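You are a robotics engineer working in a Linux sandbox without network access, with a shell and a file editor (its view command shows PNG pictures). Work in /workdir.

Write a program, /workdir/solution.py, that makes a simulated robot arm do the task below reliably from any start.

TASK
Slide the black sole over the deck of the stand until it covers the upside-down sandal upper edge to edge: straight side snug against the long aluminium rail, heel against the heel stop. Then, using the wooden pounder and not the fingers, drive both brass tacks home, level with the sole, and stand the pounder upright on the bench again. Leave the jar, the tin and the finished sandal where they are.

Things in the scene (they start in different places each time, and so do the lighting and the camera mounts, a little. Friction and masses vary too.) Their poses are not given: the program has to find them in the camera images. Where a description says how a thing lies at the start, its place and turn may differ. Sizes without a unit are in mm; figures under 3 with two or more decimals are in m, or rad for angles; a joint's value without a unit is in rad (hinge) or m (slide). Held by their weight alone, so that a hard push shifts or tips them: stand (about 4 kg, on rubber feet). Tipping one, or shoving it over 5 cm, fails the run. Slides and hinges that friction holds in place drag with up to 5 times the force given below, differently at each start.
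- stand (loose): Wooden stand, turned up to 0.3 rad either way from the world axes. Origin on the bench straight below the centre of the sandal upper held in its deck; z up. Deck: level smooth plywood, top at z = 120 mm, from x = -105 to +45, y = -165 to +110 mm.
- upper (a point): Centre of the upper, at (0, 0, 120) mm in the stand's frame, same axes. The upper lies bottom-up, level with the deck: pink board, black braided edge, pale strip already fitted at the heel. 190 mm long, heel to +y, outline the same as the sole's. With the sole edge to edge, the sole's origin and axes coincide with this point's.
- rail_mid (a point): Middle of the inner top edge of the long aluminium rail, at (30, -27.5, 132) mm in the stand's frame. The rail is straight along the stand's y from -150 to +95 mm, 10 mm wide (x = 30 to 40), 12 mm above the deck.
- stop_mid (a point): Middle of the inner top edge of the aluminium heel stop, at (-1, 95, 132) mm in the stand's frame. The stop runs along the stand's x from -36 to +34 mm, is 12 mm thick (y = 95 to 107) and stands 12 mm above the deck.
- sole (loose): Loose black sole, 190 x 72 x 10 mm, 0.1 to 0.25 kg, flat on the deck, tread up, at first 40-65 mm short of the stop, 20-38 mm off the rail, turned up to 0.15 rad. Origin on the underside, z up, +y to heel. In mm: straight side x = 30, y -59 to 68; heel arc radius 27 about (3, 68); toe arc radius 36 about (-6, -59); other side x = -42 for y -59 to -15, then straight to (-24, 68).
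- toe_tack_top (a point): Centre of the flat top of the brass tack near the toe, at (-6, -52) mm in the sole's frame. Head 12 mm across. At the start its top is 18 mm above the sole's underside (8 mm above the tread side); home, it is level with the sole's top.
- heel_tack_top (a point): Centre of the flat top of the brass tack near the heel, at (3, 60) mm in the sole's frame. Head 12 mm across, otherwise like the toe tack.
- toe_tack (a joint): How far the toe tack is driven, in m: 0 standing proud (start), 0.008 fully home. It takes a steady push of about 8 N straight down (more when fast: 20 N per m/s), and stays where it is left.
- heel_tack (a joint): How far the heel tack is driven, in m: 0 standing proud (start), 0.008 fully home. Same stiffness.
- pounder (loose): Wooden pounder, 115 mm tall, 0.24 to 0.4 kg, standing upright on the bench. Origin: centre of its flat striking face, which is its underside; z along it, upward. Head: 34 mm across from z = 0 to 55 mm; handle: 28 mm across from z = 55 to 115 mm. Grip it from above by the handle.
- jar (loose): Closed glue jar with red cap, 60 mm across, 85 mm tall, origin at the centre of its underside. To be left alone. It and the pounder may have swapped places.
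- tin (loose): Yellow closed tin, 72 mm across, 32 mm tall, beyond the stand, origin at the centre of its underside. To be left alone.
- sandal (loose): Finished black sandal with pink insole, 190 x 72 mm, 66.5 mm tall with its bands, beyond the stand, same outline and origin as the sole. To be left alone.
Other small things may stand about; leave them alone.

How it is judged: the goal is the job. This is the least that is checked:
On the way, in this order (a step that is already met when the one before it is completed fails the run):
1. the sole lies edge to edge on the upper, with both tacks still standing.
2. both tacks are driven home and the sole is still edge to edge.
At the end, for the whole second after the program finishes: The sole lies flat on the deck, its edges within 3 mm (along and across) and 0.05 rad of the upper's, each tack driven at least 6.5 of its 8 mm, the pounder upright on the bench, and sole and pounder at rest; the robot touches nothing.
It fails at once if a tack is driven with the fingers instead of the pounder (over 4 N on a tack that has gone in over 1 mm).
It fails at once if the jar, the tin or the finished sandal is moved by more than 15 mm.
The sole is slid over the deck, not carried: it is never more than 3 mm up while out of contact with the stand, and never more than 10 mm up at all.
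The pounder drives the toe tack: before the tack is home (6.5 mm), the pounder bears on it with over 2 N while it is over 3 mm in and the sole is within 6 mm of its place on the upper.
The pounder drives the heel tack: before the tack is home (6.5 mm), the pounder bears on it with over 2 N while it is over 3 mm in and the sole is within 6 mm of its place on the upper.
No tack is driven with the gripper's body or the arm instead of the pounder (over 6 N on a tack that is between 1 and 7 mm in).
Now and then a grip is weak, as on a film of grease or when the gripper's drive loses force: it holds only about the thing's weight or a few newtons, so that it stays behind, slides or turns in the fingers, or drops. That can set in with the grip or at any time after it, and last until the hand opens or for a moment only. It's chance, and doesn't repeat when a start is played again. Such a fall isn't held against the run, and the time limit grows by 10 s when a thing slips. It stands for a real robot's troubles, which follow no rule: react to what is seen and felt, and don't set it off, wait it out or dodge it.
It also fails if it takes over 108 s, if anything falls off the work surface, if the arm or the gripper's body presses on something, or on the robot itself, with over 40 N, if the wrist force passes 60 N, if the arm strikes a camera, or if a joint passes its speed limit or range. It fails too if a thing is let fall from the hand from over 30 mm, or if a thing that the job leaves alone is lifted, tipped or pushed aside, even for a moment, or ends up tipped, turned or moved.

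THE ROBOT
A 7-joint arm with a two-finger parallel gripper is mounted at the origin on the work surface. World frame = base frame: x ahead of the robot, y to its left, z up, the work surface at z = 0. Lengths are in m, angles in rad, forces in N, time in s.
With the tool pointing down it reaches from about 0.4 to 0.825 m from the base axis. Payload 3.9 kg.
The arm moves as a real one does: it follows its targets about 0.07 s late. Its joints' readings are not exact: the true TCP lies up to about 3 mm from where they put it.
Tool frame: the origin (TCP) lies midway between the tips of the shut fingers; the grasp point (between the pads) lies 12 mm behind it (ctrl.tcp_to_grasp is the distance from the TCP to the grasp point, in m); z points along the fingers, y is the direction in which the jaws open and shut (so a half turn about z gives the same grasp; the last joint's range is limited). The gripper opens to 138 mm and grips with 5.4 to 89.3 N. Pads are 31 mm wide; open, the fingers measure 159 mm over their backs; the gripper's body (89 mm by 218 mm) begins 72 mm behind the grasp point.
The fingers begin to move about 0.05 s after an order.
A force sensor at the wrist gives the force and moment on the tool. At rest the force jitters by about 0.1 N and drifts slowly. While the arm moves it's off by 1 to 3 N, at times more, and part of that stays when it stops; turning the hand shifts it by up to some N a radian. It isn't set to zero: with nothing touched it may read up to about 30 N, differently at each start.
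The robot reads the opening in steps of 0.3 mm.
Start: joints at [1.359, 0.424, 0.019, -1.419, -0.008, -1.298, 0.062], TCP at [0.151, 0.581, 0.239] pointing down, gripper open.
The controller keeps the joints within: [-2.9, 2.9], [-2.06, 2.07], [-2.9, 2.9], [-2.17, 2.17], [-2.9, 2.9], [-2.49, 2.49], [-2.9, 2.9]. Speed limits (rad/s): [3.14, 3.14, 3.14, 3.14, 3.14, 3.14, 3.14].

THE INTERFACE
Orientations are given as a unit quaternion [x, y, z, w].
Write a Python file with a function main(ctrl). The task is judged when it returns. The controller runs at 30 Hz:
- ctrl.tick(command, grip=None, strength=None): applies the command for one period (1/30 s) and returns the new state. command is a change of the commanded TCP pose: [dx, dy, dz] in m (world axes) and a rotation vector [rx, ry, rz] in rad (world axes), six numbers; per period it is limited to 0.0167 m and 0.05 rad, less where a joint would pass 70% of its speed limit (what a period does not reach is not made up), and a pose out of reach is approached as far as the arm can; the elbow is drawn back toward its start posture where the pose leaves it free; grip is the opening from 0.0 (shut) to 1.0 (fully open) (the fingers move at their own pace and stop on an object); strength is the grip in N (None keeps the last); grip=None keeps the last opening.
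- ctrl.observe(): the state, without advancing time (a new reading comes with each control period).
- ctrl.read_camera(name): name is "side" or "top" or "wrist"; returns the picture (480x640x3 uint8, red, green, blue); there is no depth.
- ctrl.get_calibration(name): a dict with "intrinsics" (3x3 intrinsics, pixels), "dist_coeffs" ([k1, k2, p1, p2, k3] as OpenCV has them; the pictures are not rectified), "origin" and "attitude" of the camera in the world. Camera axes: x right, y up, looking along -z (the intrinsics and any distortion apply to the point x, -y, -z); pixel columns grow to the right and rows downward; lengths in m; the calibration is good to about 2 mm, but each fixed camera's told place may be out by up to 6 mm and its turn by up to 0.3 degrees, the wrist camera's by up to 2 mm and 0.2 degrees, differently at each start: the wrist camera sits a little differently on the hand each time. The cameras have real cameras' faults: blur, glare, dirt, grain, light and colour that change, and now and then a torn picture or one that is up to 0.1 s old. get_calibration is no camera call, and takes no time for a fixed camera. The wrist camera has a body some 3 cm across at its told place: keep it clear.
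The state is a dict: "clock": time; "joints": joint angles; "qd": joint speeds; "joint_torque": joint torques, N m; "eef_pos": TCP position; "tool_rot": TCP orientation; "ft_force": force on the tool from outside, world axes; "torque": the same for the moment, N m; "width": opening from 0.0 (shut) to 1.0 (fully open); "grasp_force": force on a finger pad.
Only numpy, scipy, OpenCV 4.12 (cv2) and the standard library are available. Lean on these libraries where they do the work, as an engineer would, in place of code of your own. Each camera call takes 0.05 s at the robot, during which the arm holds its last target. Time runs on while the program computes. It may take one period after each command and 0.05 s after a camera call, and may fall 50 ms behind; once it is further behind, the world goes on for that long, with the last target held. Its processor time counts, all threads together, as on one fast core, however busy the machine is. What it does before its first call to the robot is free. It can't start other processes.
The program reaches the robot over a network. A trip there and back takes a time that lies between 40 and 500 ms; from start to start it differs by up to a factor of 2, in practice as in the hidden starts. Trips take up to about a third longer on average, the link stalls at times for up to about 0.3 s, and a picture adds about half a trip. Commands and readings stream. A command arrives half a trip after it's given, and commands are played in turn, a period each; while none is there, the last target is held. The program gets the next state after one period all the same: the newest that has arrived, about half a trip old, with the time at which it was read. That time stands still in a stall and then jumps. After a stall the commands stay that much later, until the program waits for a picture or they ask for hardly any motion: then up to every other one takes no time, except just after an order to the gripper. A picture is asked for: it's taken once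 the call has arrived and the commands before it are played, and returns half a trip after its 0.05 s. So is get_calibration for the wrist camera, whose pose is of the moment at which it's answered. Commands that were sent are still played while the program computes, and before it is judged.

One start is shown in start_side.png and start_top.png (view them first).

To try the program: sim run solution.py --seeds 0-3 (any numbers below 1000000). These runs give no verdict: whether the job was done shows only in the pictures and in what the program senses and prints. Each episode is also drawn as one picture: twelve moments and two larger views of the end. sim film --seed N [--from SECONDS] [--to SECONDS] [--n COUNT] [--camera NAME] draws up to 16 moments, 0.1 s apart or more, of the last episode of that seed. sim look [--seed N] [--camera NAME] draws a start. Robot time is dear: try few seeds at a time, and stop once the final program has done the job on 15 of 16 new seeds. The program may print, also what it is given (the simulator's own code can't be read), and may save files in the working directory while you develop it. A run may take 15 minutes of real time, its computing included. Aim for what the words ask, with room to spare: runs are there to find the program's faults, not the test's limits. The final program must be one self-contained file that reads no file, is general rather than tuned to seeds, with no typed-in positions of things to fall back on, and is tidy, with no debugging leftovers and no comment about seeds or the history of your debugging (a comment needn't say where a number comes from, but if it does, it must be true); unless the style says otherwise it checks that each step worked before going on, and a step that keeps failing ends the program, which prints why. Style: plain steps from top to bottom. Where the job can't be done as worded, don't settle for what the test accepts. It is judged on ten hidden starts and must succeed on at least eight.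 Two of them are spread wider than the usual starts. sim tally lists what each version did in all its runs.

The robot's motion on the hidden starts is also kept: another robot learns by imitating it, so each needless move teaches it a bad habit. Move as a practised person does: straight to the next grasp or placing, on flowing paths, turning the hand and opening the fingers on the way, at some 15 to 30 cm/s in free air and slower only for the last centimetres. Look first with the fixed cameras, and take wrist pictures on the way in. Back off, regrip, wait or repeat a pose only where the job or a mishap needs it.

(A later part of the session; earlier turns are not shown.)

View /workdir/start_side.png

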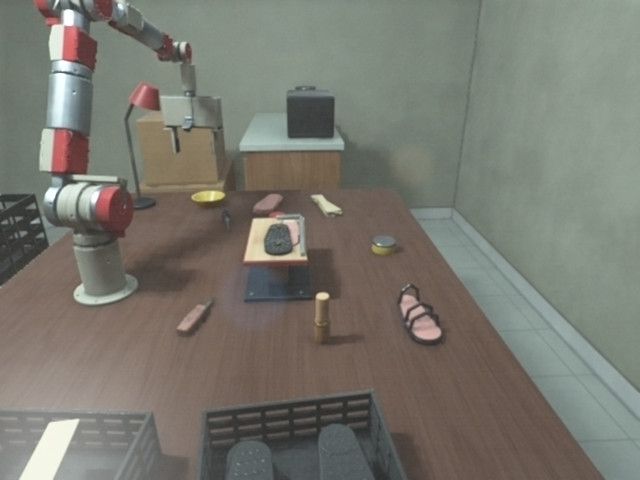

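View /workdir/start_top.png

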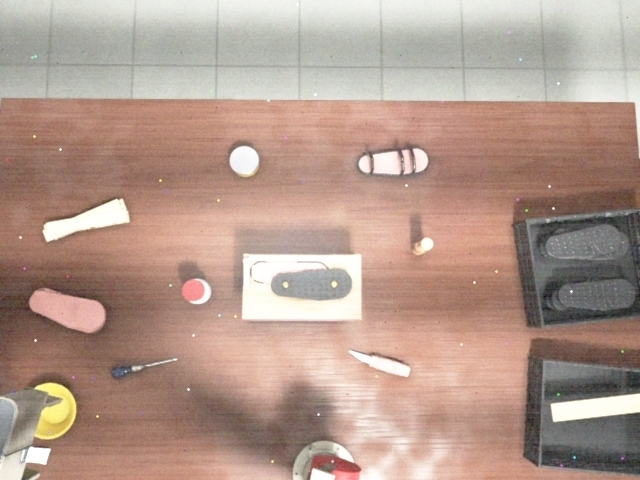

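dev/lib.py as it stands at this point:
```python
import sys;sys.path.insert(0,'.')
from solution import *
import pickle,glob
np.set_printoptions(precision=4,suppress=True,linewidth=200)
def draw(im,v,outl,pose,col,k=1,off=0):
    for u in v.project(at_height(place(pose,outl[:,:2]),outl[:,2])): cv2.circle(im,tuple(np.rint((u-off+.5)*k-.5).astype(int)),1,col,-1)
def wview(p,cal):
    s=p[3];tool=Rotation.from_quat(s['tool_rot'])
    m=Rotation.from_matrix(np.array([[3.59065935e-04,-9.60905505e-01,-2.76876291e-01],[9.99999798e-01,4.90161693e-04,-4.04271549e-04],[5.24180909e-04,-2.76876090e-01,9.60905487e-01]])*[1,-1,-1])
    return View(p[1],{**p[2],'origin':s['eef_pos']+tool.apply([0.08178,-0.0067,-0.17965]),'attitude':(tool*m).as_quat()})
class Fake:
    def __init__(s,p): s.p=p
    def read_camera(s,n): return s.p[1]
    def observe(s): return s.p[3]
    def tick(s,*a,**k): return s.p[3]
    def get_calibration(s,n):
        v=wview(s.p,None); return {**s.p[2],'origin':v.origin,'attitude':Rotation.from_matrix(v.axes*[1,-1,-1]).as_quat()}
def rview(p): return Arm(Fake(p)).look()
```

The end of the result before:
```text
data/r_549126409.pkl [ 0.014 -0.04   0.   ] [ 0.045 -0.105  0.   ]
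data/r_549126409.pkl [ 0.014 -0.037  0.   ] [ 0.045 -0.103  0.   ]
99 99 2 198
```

```bash
cd /workdir && sim run solution.py --seeds 300-303; sim run solution.py --seeds 304-307
```

```text
seed 300: ran (33.37 s, 0.81 s of it while the program computed)
  peaks (forces smoothed over 0.04 s; joint_speed as a share of its limit): {'wrist_N': 23.45, 'joint_speed': 0.26}
  printed:
    The sole is seated, to 0.0 mm and 0.000 rad.
    The tack stopped after 8.1 mm, at 19 N.
    The tack stopped after 8.1 mm, at 19 N.
    Done: the sole lies on the upper, both tacks are home and the pounder stands on the bench.
seed 301: ran (33.41 s, 0.92 s of it while the program computed)
  peaks (forces smoothed over 0.04 s; joint_speed as a share of its limit): {'wrist_N': 26.2, 'joint_speed': 0.38}
  printed:
    The sole is seated, to 0.2 mm and 0.000 rad.
    The tack stopped after 8.2 mm, at 21 N.
    The tack stopped after 8.2 mm, at 21 N.
    Done: the sole lies on the upper, both tacks are home and the pounder stands on the bench.
seed 302: ran (34.83 s, 0.92 s of it while the program computed)
  peaks (forces smoothed over 0.04 s; joint_speed as a share of its limit): {'wrist_N': 22.99, 'joint_speed': 0.21}
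  printed:
    The sole is seated, to 1.0 mm and 0.009 rad.
    The tack stopped after 8.1 mm, at 18 N.
    The tack stopped after 8.0 mm, at 18 N.
    Done: the sole lies on the upper, both tacks are home and the pounder stands on the bench.
seed 303: ran (31.96 s, 0.92 s of it while the program computed)
  peaks (forces smoothed over 0.04 s; joint_speed as a share of its limit): {'wrist_N': 20.22, 'joint_speed': 0.22}
  printed:
    The sole is seated, to 0.3 mm and 0.001 rad.
    The tack stopped after 8.1 mm, at 20 N.
    The tack stopped after 8.1 mm, at 19 N.
    Done: the sole lies on the upper, both tacks are home and the pounder stands on the bench.
seed 300 drawn, picture: /workdir/pics/film_105_300.png
seed 301 drawn, picture: /workdir/pics/film_105_301.png
seed 302 drawn, picture: /workdir/pics/film_105_302.png
seed 303 drawn, picture: /workdir/pics/film_105_303.png
4 run
seed 304: ran (30.97 s, 0.95 s of it while the program computed)
  peaks (forces smoothed over 0.04 s; joint_speed as a share of its limit): {'wrist_N': 15.8, 'joint_speed': 0.21}
  printed:
    The sole is seated, to 0.5 mm and 0.001 rad.
    The tack stopped after 8.1 mm, at 19 N.
    The tack stopped after 8.1 mm, at 19 N.
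    Done: the sole lies on the upper, both tacks are home and the pounder stands on the bench.
seed 305: ran (33.12 s, 0.95 s of it while the program computed)
  peaks (forces smoothed over 0.04 s; joint_speed as a share of its limit): {'wrist_N': 25.55, 'joint_speed': 0.39}
  printed:
    The sole is seated, to 0.1 mm and 0.000 rad.
    The tack stopped after 8.1 mm, at 20 N.
    The tack stopped after 8.0 mm, at 17 N.
    Done: the sole lies on the upper, both tacks are home and the pounder stands on the bench.
seed 306: ran (34.15 s, 0.93 s of it while the program computed)
  peaks (forces smoothed over 0.04 s; joint_speed as a share of its limit): {'wrist_N': 22.05, 'joint_speed': 0.22}
  printed:
    The sole is seated, to 0.2 mm and 0.001 rad.
    The tack stopped after 8.1 mm, at 19 N.
    The tack stopped after 8.1 mm, at 19 N.
    Done: the sole lies on the upper, both tacks are home and the pounder stands on the bench.
seed 307: ran (38.32 s, 1.15 s of it while the program computed)
  peaks (forces smoothed over 0.04 s; joint_speed as a share of its limit): {'wrist_N': 26.69, 'joint_speed': 0.45}
  printed:
    The sole is seated, to 0.2 mm and 0.001 rad.
    The tack stopped after 8.0 mm, at 20 N.
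    The tack stopped after 8.0 mm, at 18 N.
    Done: the sole lies on the upper, both tacks are home and the pounder stands on the bench.
seed 304 drawn, picture: /workdir/pics/film_109_304.png
seed 305 drawn, picture: /workdir/pics/film_109_305.png
seed 306 drawn, picture: /workdir/pics/film_109_306.png
seed 307 drawn, picture: /workdir/pics/film_109_307.png
4 run
```

```bash
cd /workdir && sim run solution.py --seeds 308-311; sim run solution.py --seeds 312-315
```

```text
seed 308: ran (31.95 s, 0.94 s of it while the program computed)
  peaks (forces smoothed over 0.04 s; joint_speed as a share of its limit): {'wrist_N': 20.09, 'joint_speed': 0.22}
  printed:
    The sole is seated, to 0.3 mm and 0.000 rad.
    The tack stopped after 8.0 mm, at 19 N.
    The tack stopped after 8.0 mm, at 20 N.
    Done: the sole lies on the upper, both tacks are home and the pounder stands on the bench.
seed 309: ran (30.78 s, 0.94 s of it while the program computed)
  peaks (forces smoothed over 0.04 s; joint_speed as a share of its limit): {'wrist_N': 23.96, 'joint_speed': 0.22}
  printed:
    The sole is seated, to 0.2 mm and 0.001 rad.
    The tack stopped after 8.1 mm, at 22 N.
    The tack stopped after 8.1 mm, at 23 N.
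    Done: the sole lies on the upper, both tacks are home and the pounder stands on the bench.
seed 310: ran (36.68 s, 1.12 s of it while the program computed)
  peaks (forces smoothed over 0.04 s; joint_speed as a share of its limit): {'wrist_N': 23.18, 'joint_speed': 0.56}
  printed:
    The sole is seated, to 0.1 mm and 0.002 rad.
    The tack stopped after 8.1 mm, at 19 N.
    The tack stopped after 8.1 mm, at 19 N.
    Done: the sole lies on the upper, both tacks are home and the pounder stands on the bench.
seed 311: ran (32.6 s, 0.96 s of it while the program computed)
  peaks (forces smoothed over 0.04 s; joint_speed as a share of its limit): {'wrist_N': 18.29, 'joint_speed': 0.42}
  printed:
    The sole is seated, to 0.5 mm and 0.002 rad.
    The tack stopped after 8.1 mm, at 19 N.
    The tack stopped after 8.1 mm, at 19 N.
    Done: the sole lies on the upper, both tacks are home and the pounder stands on the bench.
seed 308 drawn, picture: /workdir/pics/film_113_308.png
seed 309 drawn, picture: /workdir/pics/film_113_309.png
seed 310 drawn, picture: /workdir/pics/film_113_310.png
seed 311 drawn, picture: /workdir/pics/film_113_311.png
4 run
seed 312: ran (40.79 s, 0.9 s of it while the program computed)
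  peaks (forces smoothed over 0.04 s; joint_speed as a share of its limit): {'wrist_N': 43.51, 'joint_speed': 0.38}
  printed:
    The sole is seated, to 0.2 mm and 0.001 rad.
    The tack stopped after 19.9 mm, at 45 N.
    The handle slid in the fingers: taking a new grip.
    The tack stopped after 8.0 mm, at 18 N.
    The handle slid in the fingers: taking a new grip.
    Done: the sole lies on the upper, both tacks are home and the pounder stands on the bench.
seed 313: ran (31.49 s, 0.94 s of it while the program computed)
  peaks (forces smoothed over 0.04 s; joint_speed as a share of its limit): {'wrist_N': 18.35, 'joint_speed': 0.21}
  printed:
    The sole is seated, to 0.1 mm and 0.001 rad.
    The tack stopped after 8.1 mm, at 19 N.
    The tack stopped after 8.0 mm, at 20 N.
    Done: the sole lies on the upper, both tacks are home and the pounder stands on the bench.
seed 314: ran (44.73 s, 1.19 s of it while the program computed)
  peaks (forces smoothed over 0.04 s; joint_speed as a share of its limit): {'wrist_N': 17.82, 'joint_speed': 0.33}
  printed:
    The sole is seated, to 0.3 mm and 0.000 rad.
    Once more, as the wrist camera sees no upright pounder.
    Fetching the pounder anew, as the wrist camera sees no upright pounder.
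    The tack stopped after 8.1 mm, at 20 N.
    The tack stopped after 8.1 mm, at 20 N.
    Done: the sole lies on the upper, both tacks are home and the pounder stands on the bench.
seed 315: ran (29.76 s, 0.92 s of it while the program computed)
  peaks (forces smoothed over 0.04 s; joint_speed as a share of its limit): {'wrist_N': 22.68, 'joint_speed': 0.24}
  printed:
    The sole is seated, to 0.1 mm and 0.001 rad.
    The tack stopped after 8.1 mm, at 23 N.
    The tack stopped after 8.1 mm, at 21 N.
    Done: the sole lies on the upper, both tacks are home and the pounder stands on the bench.
seed 312 drawn, picture: /workdir/pics/film_117_312.png
seed 313 drawn, picture: /workdir/pics/film_117_313.png
seed 314 drawn, picture: /workdir/pics/film_117_314.png
seed 315 drawn, picture: /workdir/pics/film_117_315.png
4 run
```

View /workdir/pics/film_117_312.png

View /workdir/pics/film_117_314.png

```bash
cd /workdir && python3 - <<'EOF'
import cv2,glob,numpy as np
t=[]
for s in range(300,316):
    im=cv2.imread(glob.glob(f'pics/film_*_{s}.png')[0]); 
    a=cv2.resize(im[675:,600:][90:340,130:510],(380,250)); b=cv2.resize(im[450:675,900:],(333,250))
    x=np.hstack([a,b]); cv2.putText(x,str(s),(5,20),0,.7,(0,255,255),2); t.append(x)
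for k in (0,1): cv2.imwrite(f'pics/ends{k}.png',np.vstack([np.hstack(t[i:i+2]) for i in range(8*k,8*k+8,2)]))
EOF
```

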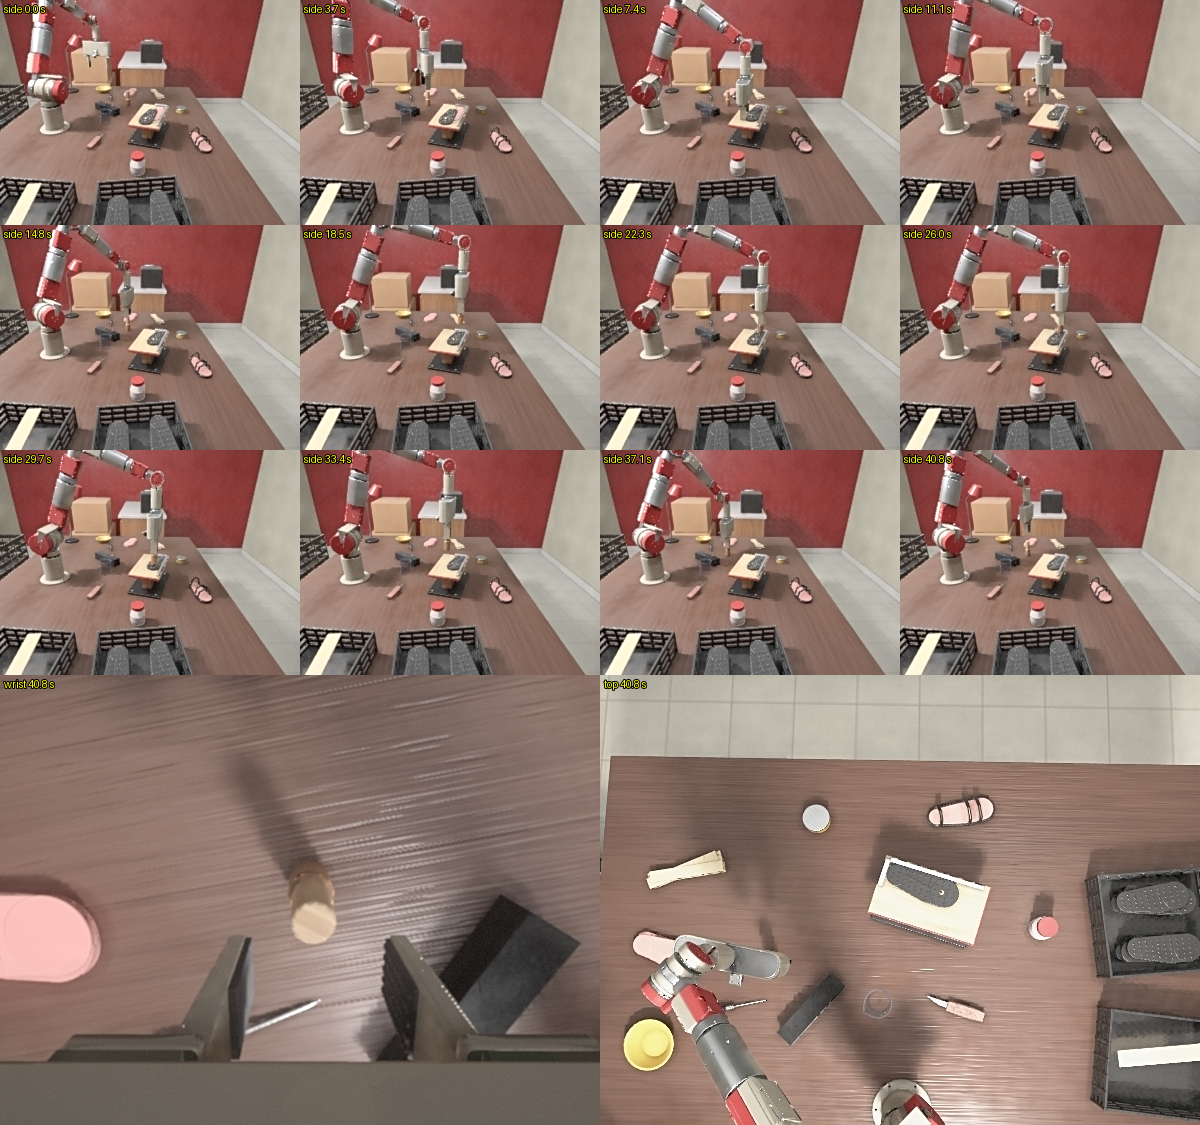

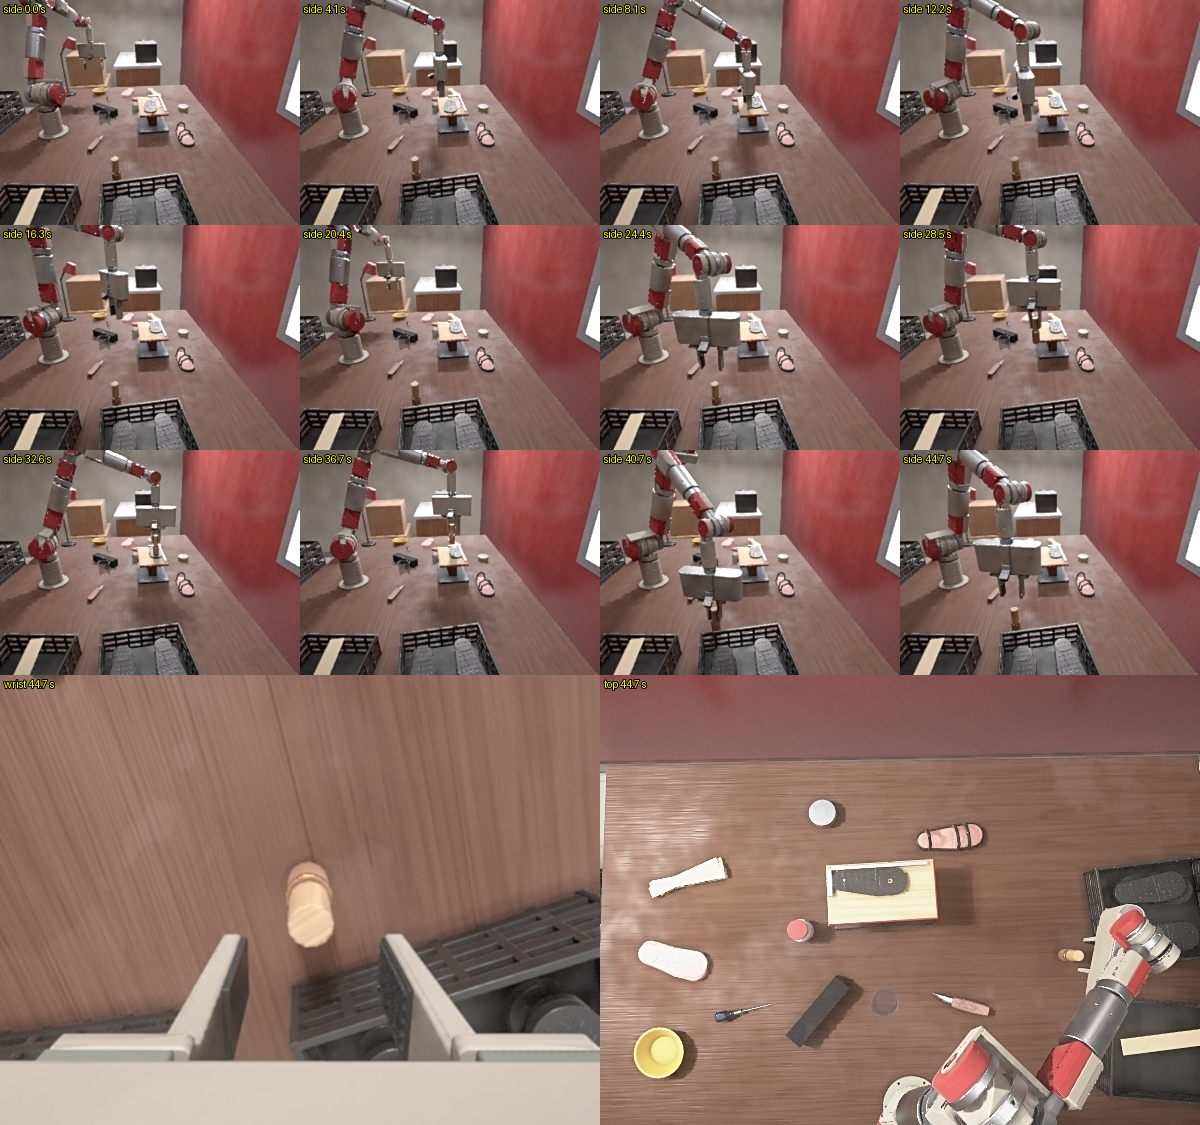

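View /workdir/pics/ends0.png

View /workdir/pics/ends1.png

```bash
cd /workdir && (cat solution.py; cat <<'EOF'

def main(ctrl):
    for _ in range(3): print(survey(ctrl))
EOF
cat dev/wrap.py) > dev/exp5.py; sim run dev/exp5.py --seeds 314
```

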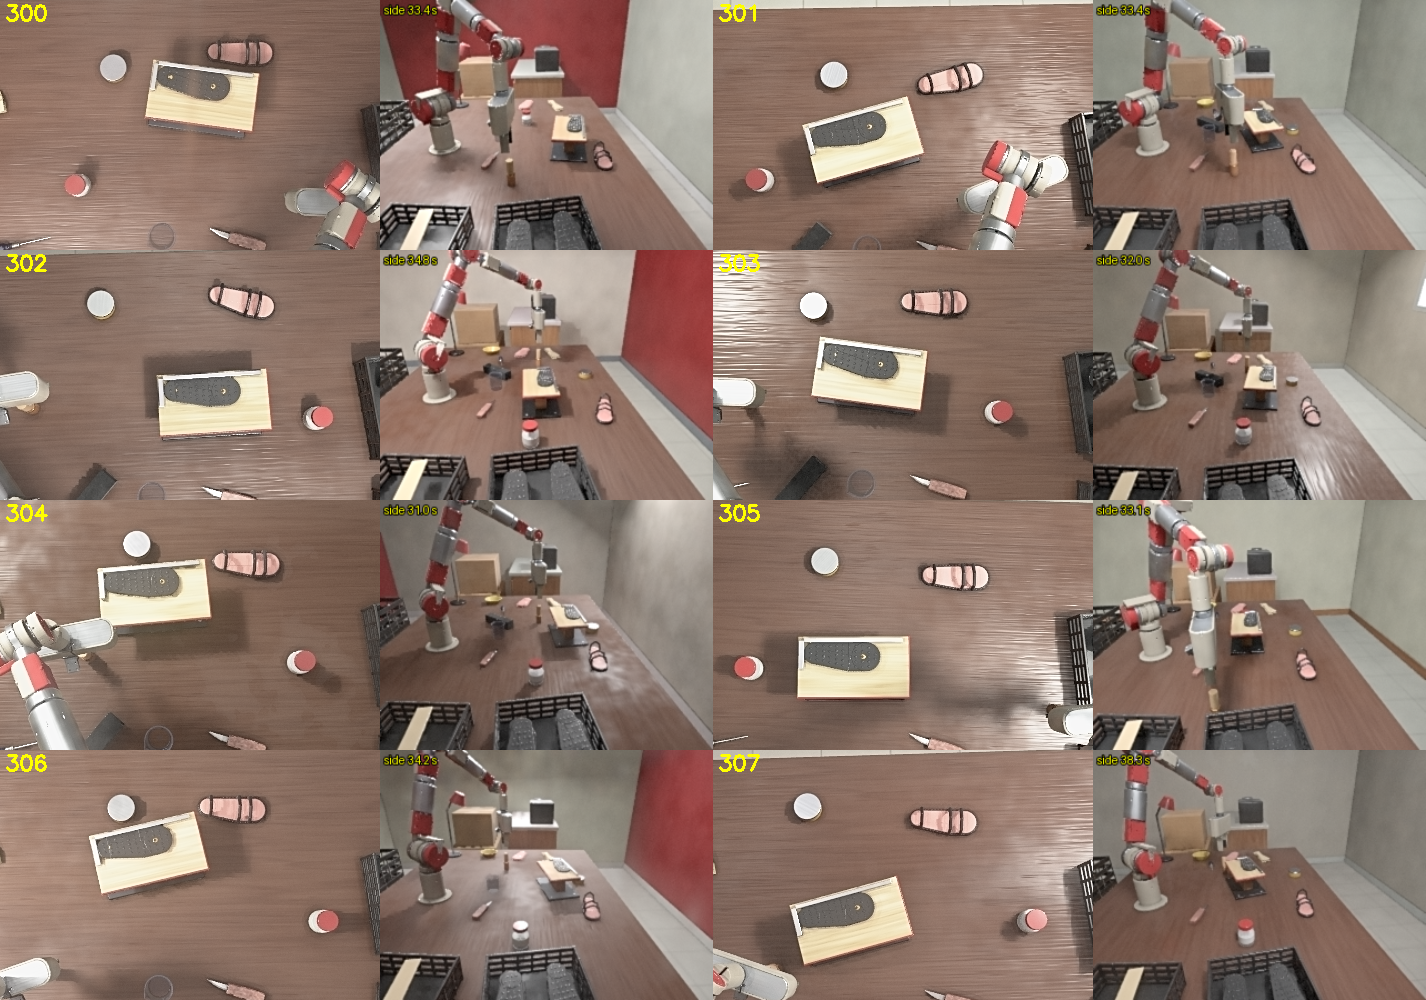

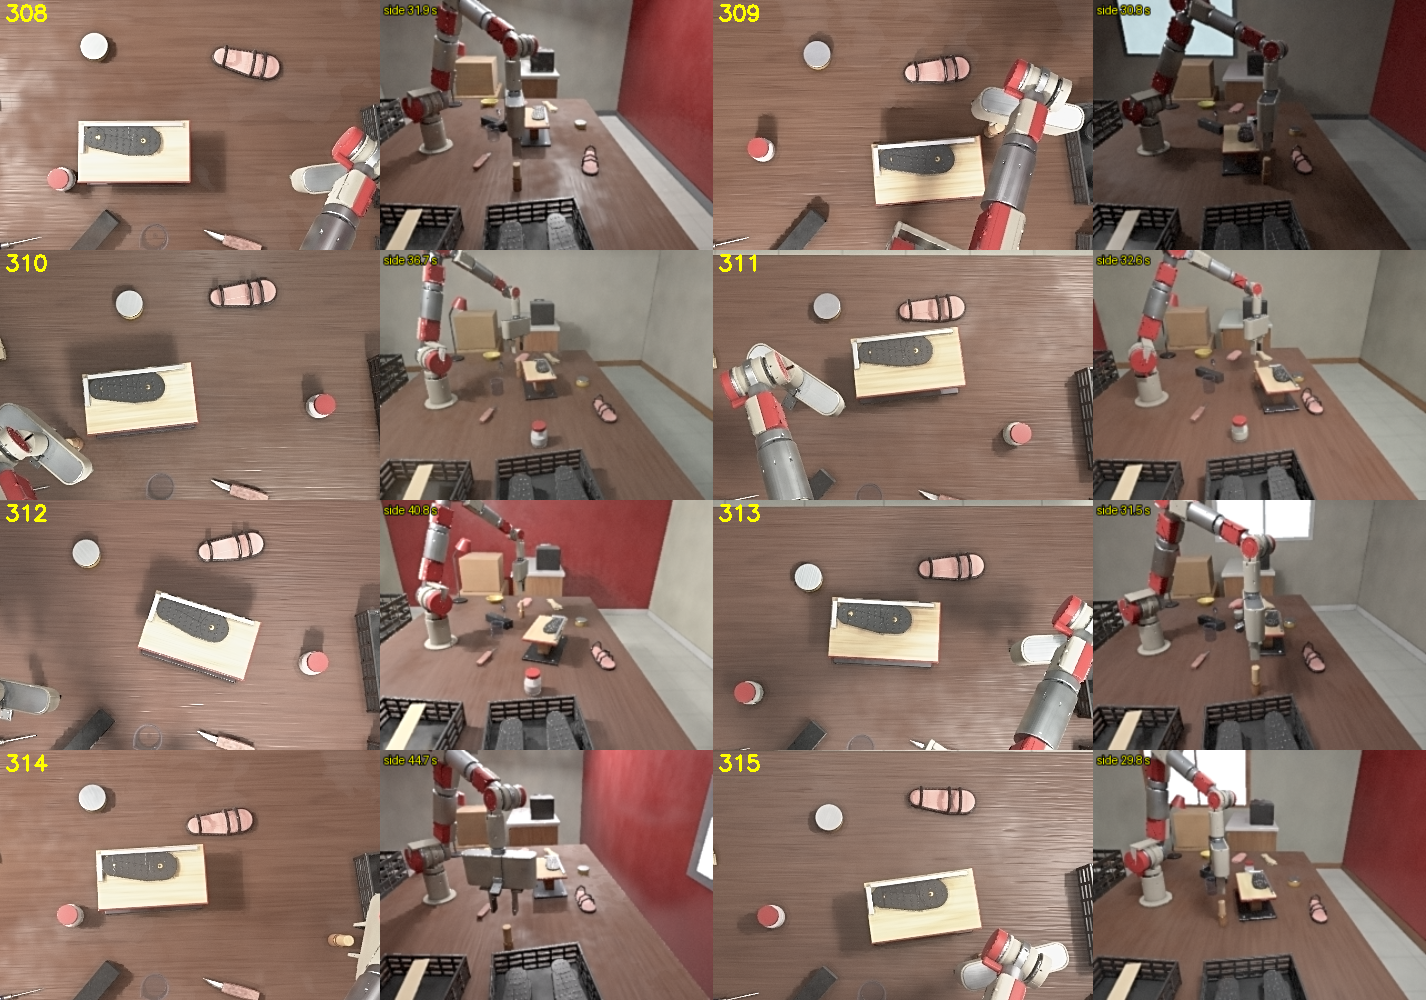

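```text
seed 314: ran (3.98 s, 0.99 s of it while the program computed)
  peaks (forces smoothed over 0.04 s; joint_speed as a share of its limit): {'wrist_N': 2.73, 'joint_speed': 0.02}
  printed:
    (array([0.58976399, 0.09768497, 0.04085248]), array([ 0.556925  ,  0.03646428, -0.02331238]), array([ 0.39 , -0.424,  0.   ]))
    (array([0.58967183, 0.09760801, 0.0424377 ]), array([ 0.55688067,  0.03651319, -0.02421484]), array([ 0.39 , -0.424,  0.   ]))
    (array([0.58972476, 0.09765802, 0.04152676]), array([ 0.55692467,  0.03641866, -0.02353788]), array([ 0.39 , -0.424,  0.   ]))
    data/r_990198733.pkl
1 run
```

```bash
cd /workdir && (cat solution.py; cat <<'EOF'

def main(ctrl):
    stand, sole, p = survey(ctrl); arm=Arm(ctrl)
    arm.travel(hand_at(stand, (-.015,-.005,0), PUSH_HAND, LOOK_Z))
    try: print(approach_pounder(arm, stand, p))
    except Failure as f: print(f)
EOF
cat dev/wrap.py) > dev/exp5.py; f=$(sim run dev/exp5.py --seeds 314 | tee /dev/stderr | grep -o 'data/r_.*pkl'); cat > dev/t15.py <<'EOF'
from lib import *
P=pickle.load(open(sys.argv[1],'rb'))[1]; ims=[]
for p in P[2:]:
    w=rview(p); c=np.array([.39,-.424])
    pose, score = search(w, HANDLE_TOP, c, 0.045, [0], 0.001); p2, f, _ = refine(w, HANDLE_TOP, pose, (0.003, 0.002)); print(pose,p2,score,f)
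    im=p[1].copy(); draw(im,w,HANDLE_TOP,pose,(0,255,0)); ims.append(im)
cv2.imwrite('pics/t.png',np.hstack(ims)[...,::-1])
EOF
python3 dev/t15.py $f
```

View /workdir/pics/t.png

```text
[ 0.426 -0.463  0.   ] [ 0.4264 -0.4648  0.    ] 0.1636895 0.5476190476190477
[ 0.426 -0.462  0.   ] [ 0.4262 -0.463  -0.    ] 0.15777189 0.47619047619047616
seed 314: ran (8.75 s, 0.33 s of it while the program computed)
  peaks (forces smoothed over 0.04 s; joint_speed as a share of its limit): {'wrist_N': 3.84, 'joint_speed': 0.19}
  printed:
    Once more, as the wrist camera sees no upright pounder.
    the wrist camera sees no upright pounder
    data/r_14327541.pkl
seed 314 drawn, picture: /workdir/pics/film_119_314.png
1 run
```

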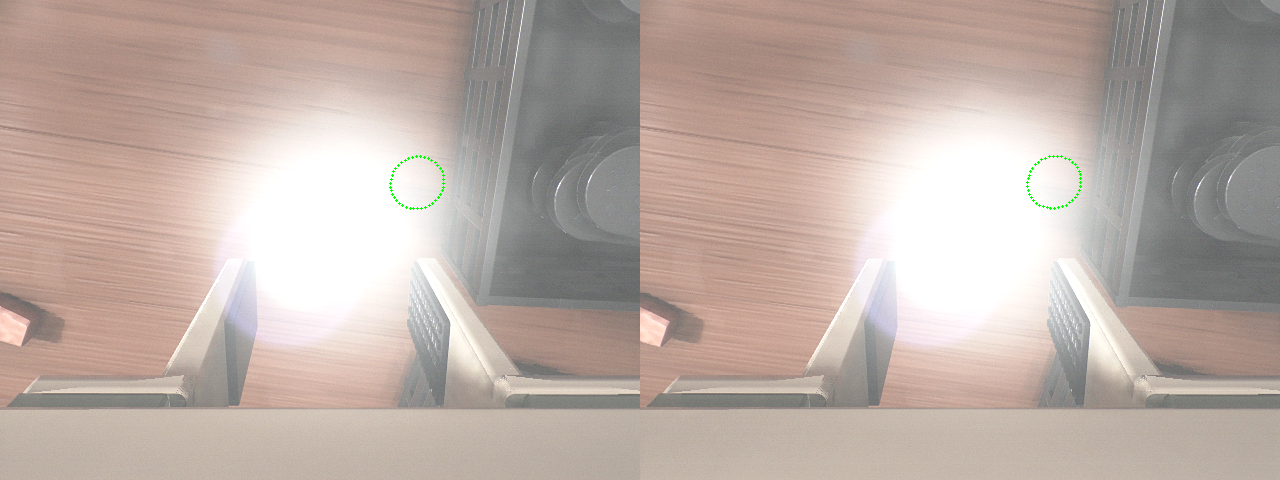

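```bash
cd /workdir && sim tally | tail -25; grep -n "open(\|pickle\|DEV\|seed" solution.py; wc -l solution.py
```

```text
versions 1-17: 86 runs
version 18, dev/exp4.py: 1 runs, on seeds 20; peak wrist force 45 N, highest fall 39 mm, largest shift of a thing to be left alone 0 mm
version 19, dev/exp4.py: 1 runs, on seeds 20; peak wrist force 44 N, highest fall 34 mm, largest shift of a thing to be left alone 0 mm
version 20, dev/exp4.py: 1 runs, on seeds 20; peak wrist force 45 N, highest fall 34 mm, largest shift of a thing to be left alone 0 mm
version 21, dev/exp4.py: 1 runs, on seeds 3; peak wrist force 11 N, highest fall 45 mm, largest shift of a thing to be left alone 0 mm
version 22, dev/exp4.py: 1 runs, on seeds 3; peak wrist force 28 N, highest fall 45 mm, largest shift of a thing to be left alone 0 mm
version 23, dev/exp4.py: 1 runs, on seeds 12; peak wrist force 19 N, highest fall 120 mm, largest shift of a thing to be left alone 0 mm
version 24, dev/logged.py: 4 runs, on seeds 30-33; peak wrist force 24 N, highest fall 0 mm, largest shift of a thing to be left alone 0 mm
version 25, solution.py: 4 runs, on seeds 200-203; peak wrist force 27 N, highest fall 0 mm, largest shift of a thing to be left alone 0 mm
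version 26, dev/logged.py: 1 runs, on seeds 200; peak wrist force 17 N, highest fall 0 mm, largest shift of a thing to be left alone 0 mm
version 27, solution.py as it stands: 16 runs, on seeds 300-315; peak wrist force 44 N, highest fall 0 mm, largest shift of a thing to be left alone 0 mm
version 28, dev/exp5.py: 1 runs, on seeds 314; peak wrist force 3 N, highest fall 0 mm, largest shift of a thing to be left alone 0 mm
version 29, dev/exp5.py: 1 runs, on seeds 314; peak wrist force 4 N, highest fall 0 mm, largest shift of a thing to be left alone 0 mm
766 solution.py
```

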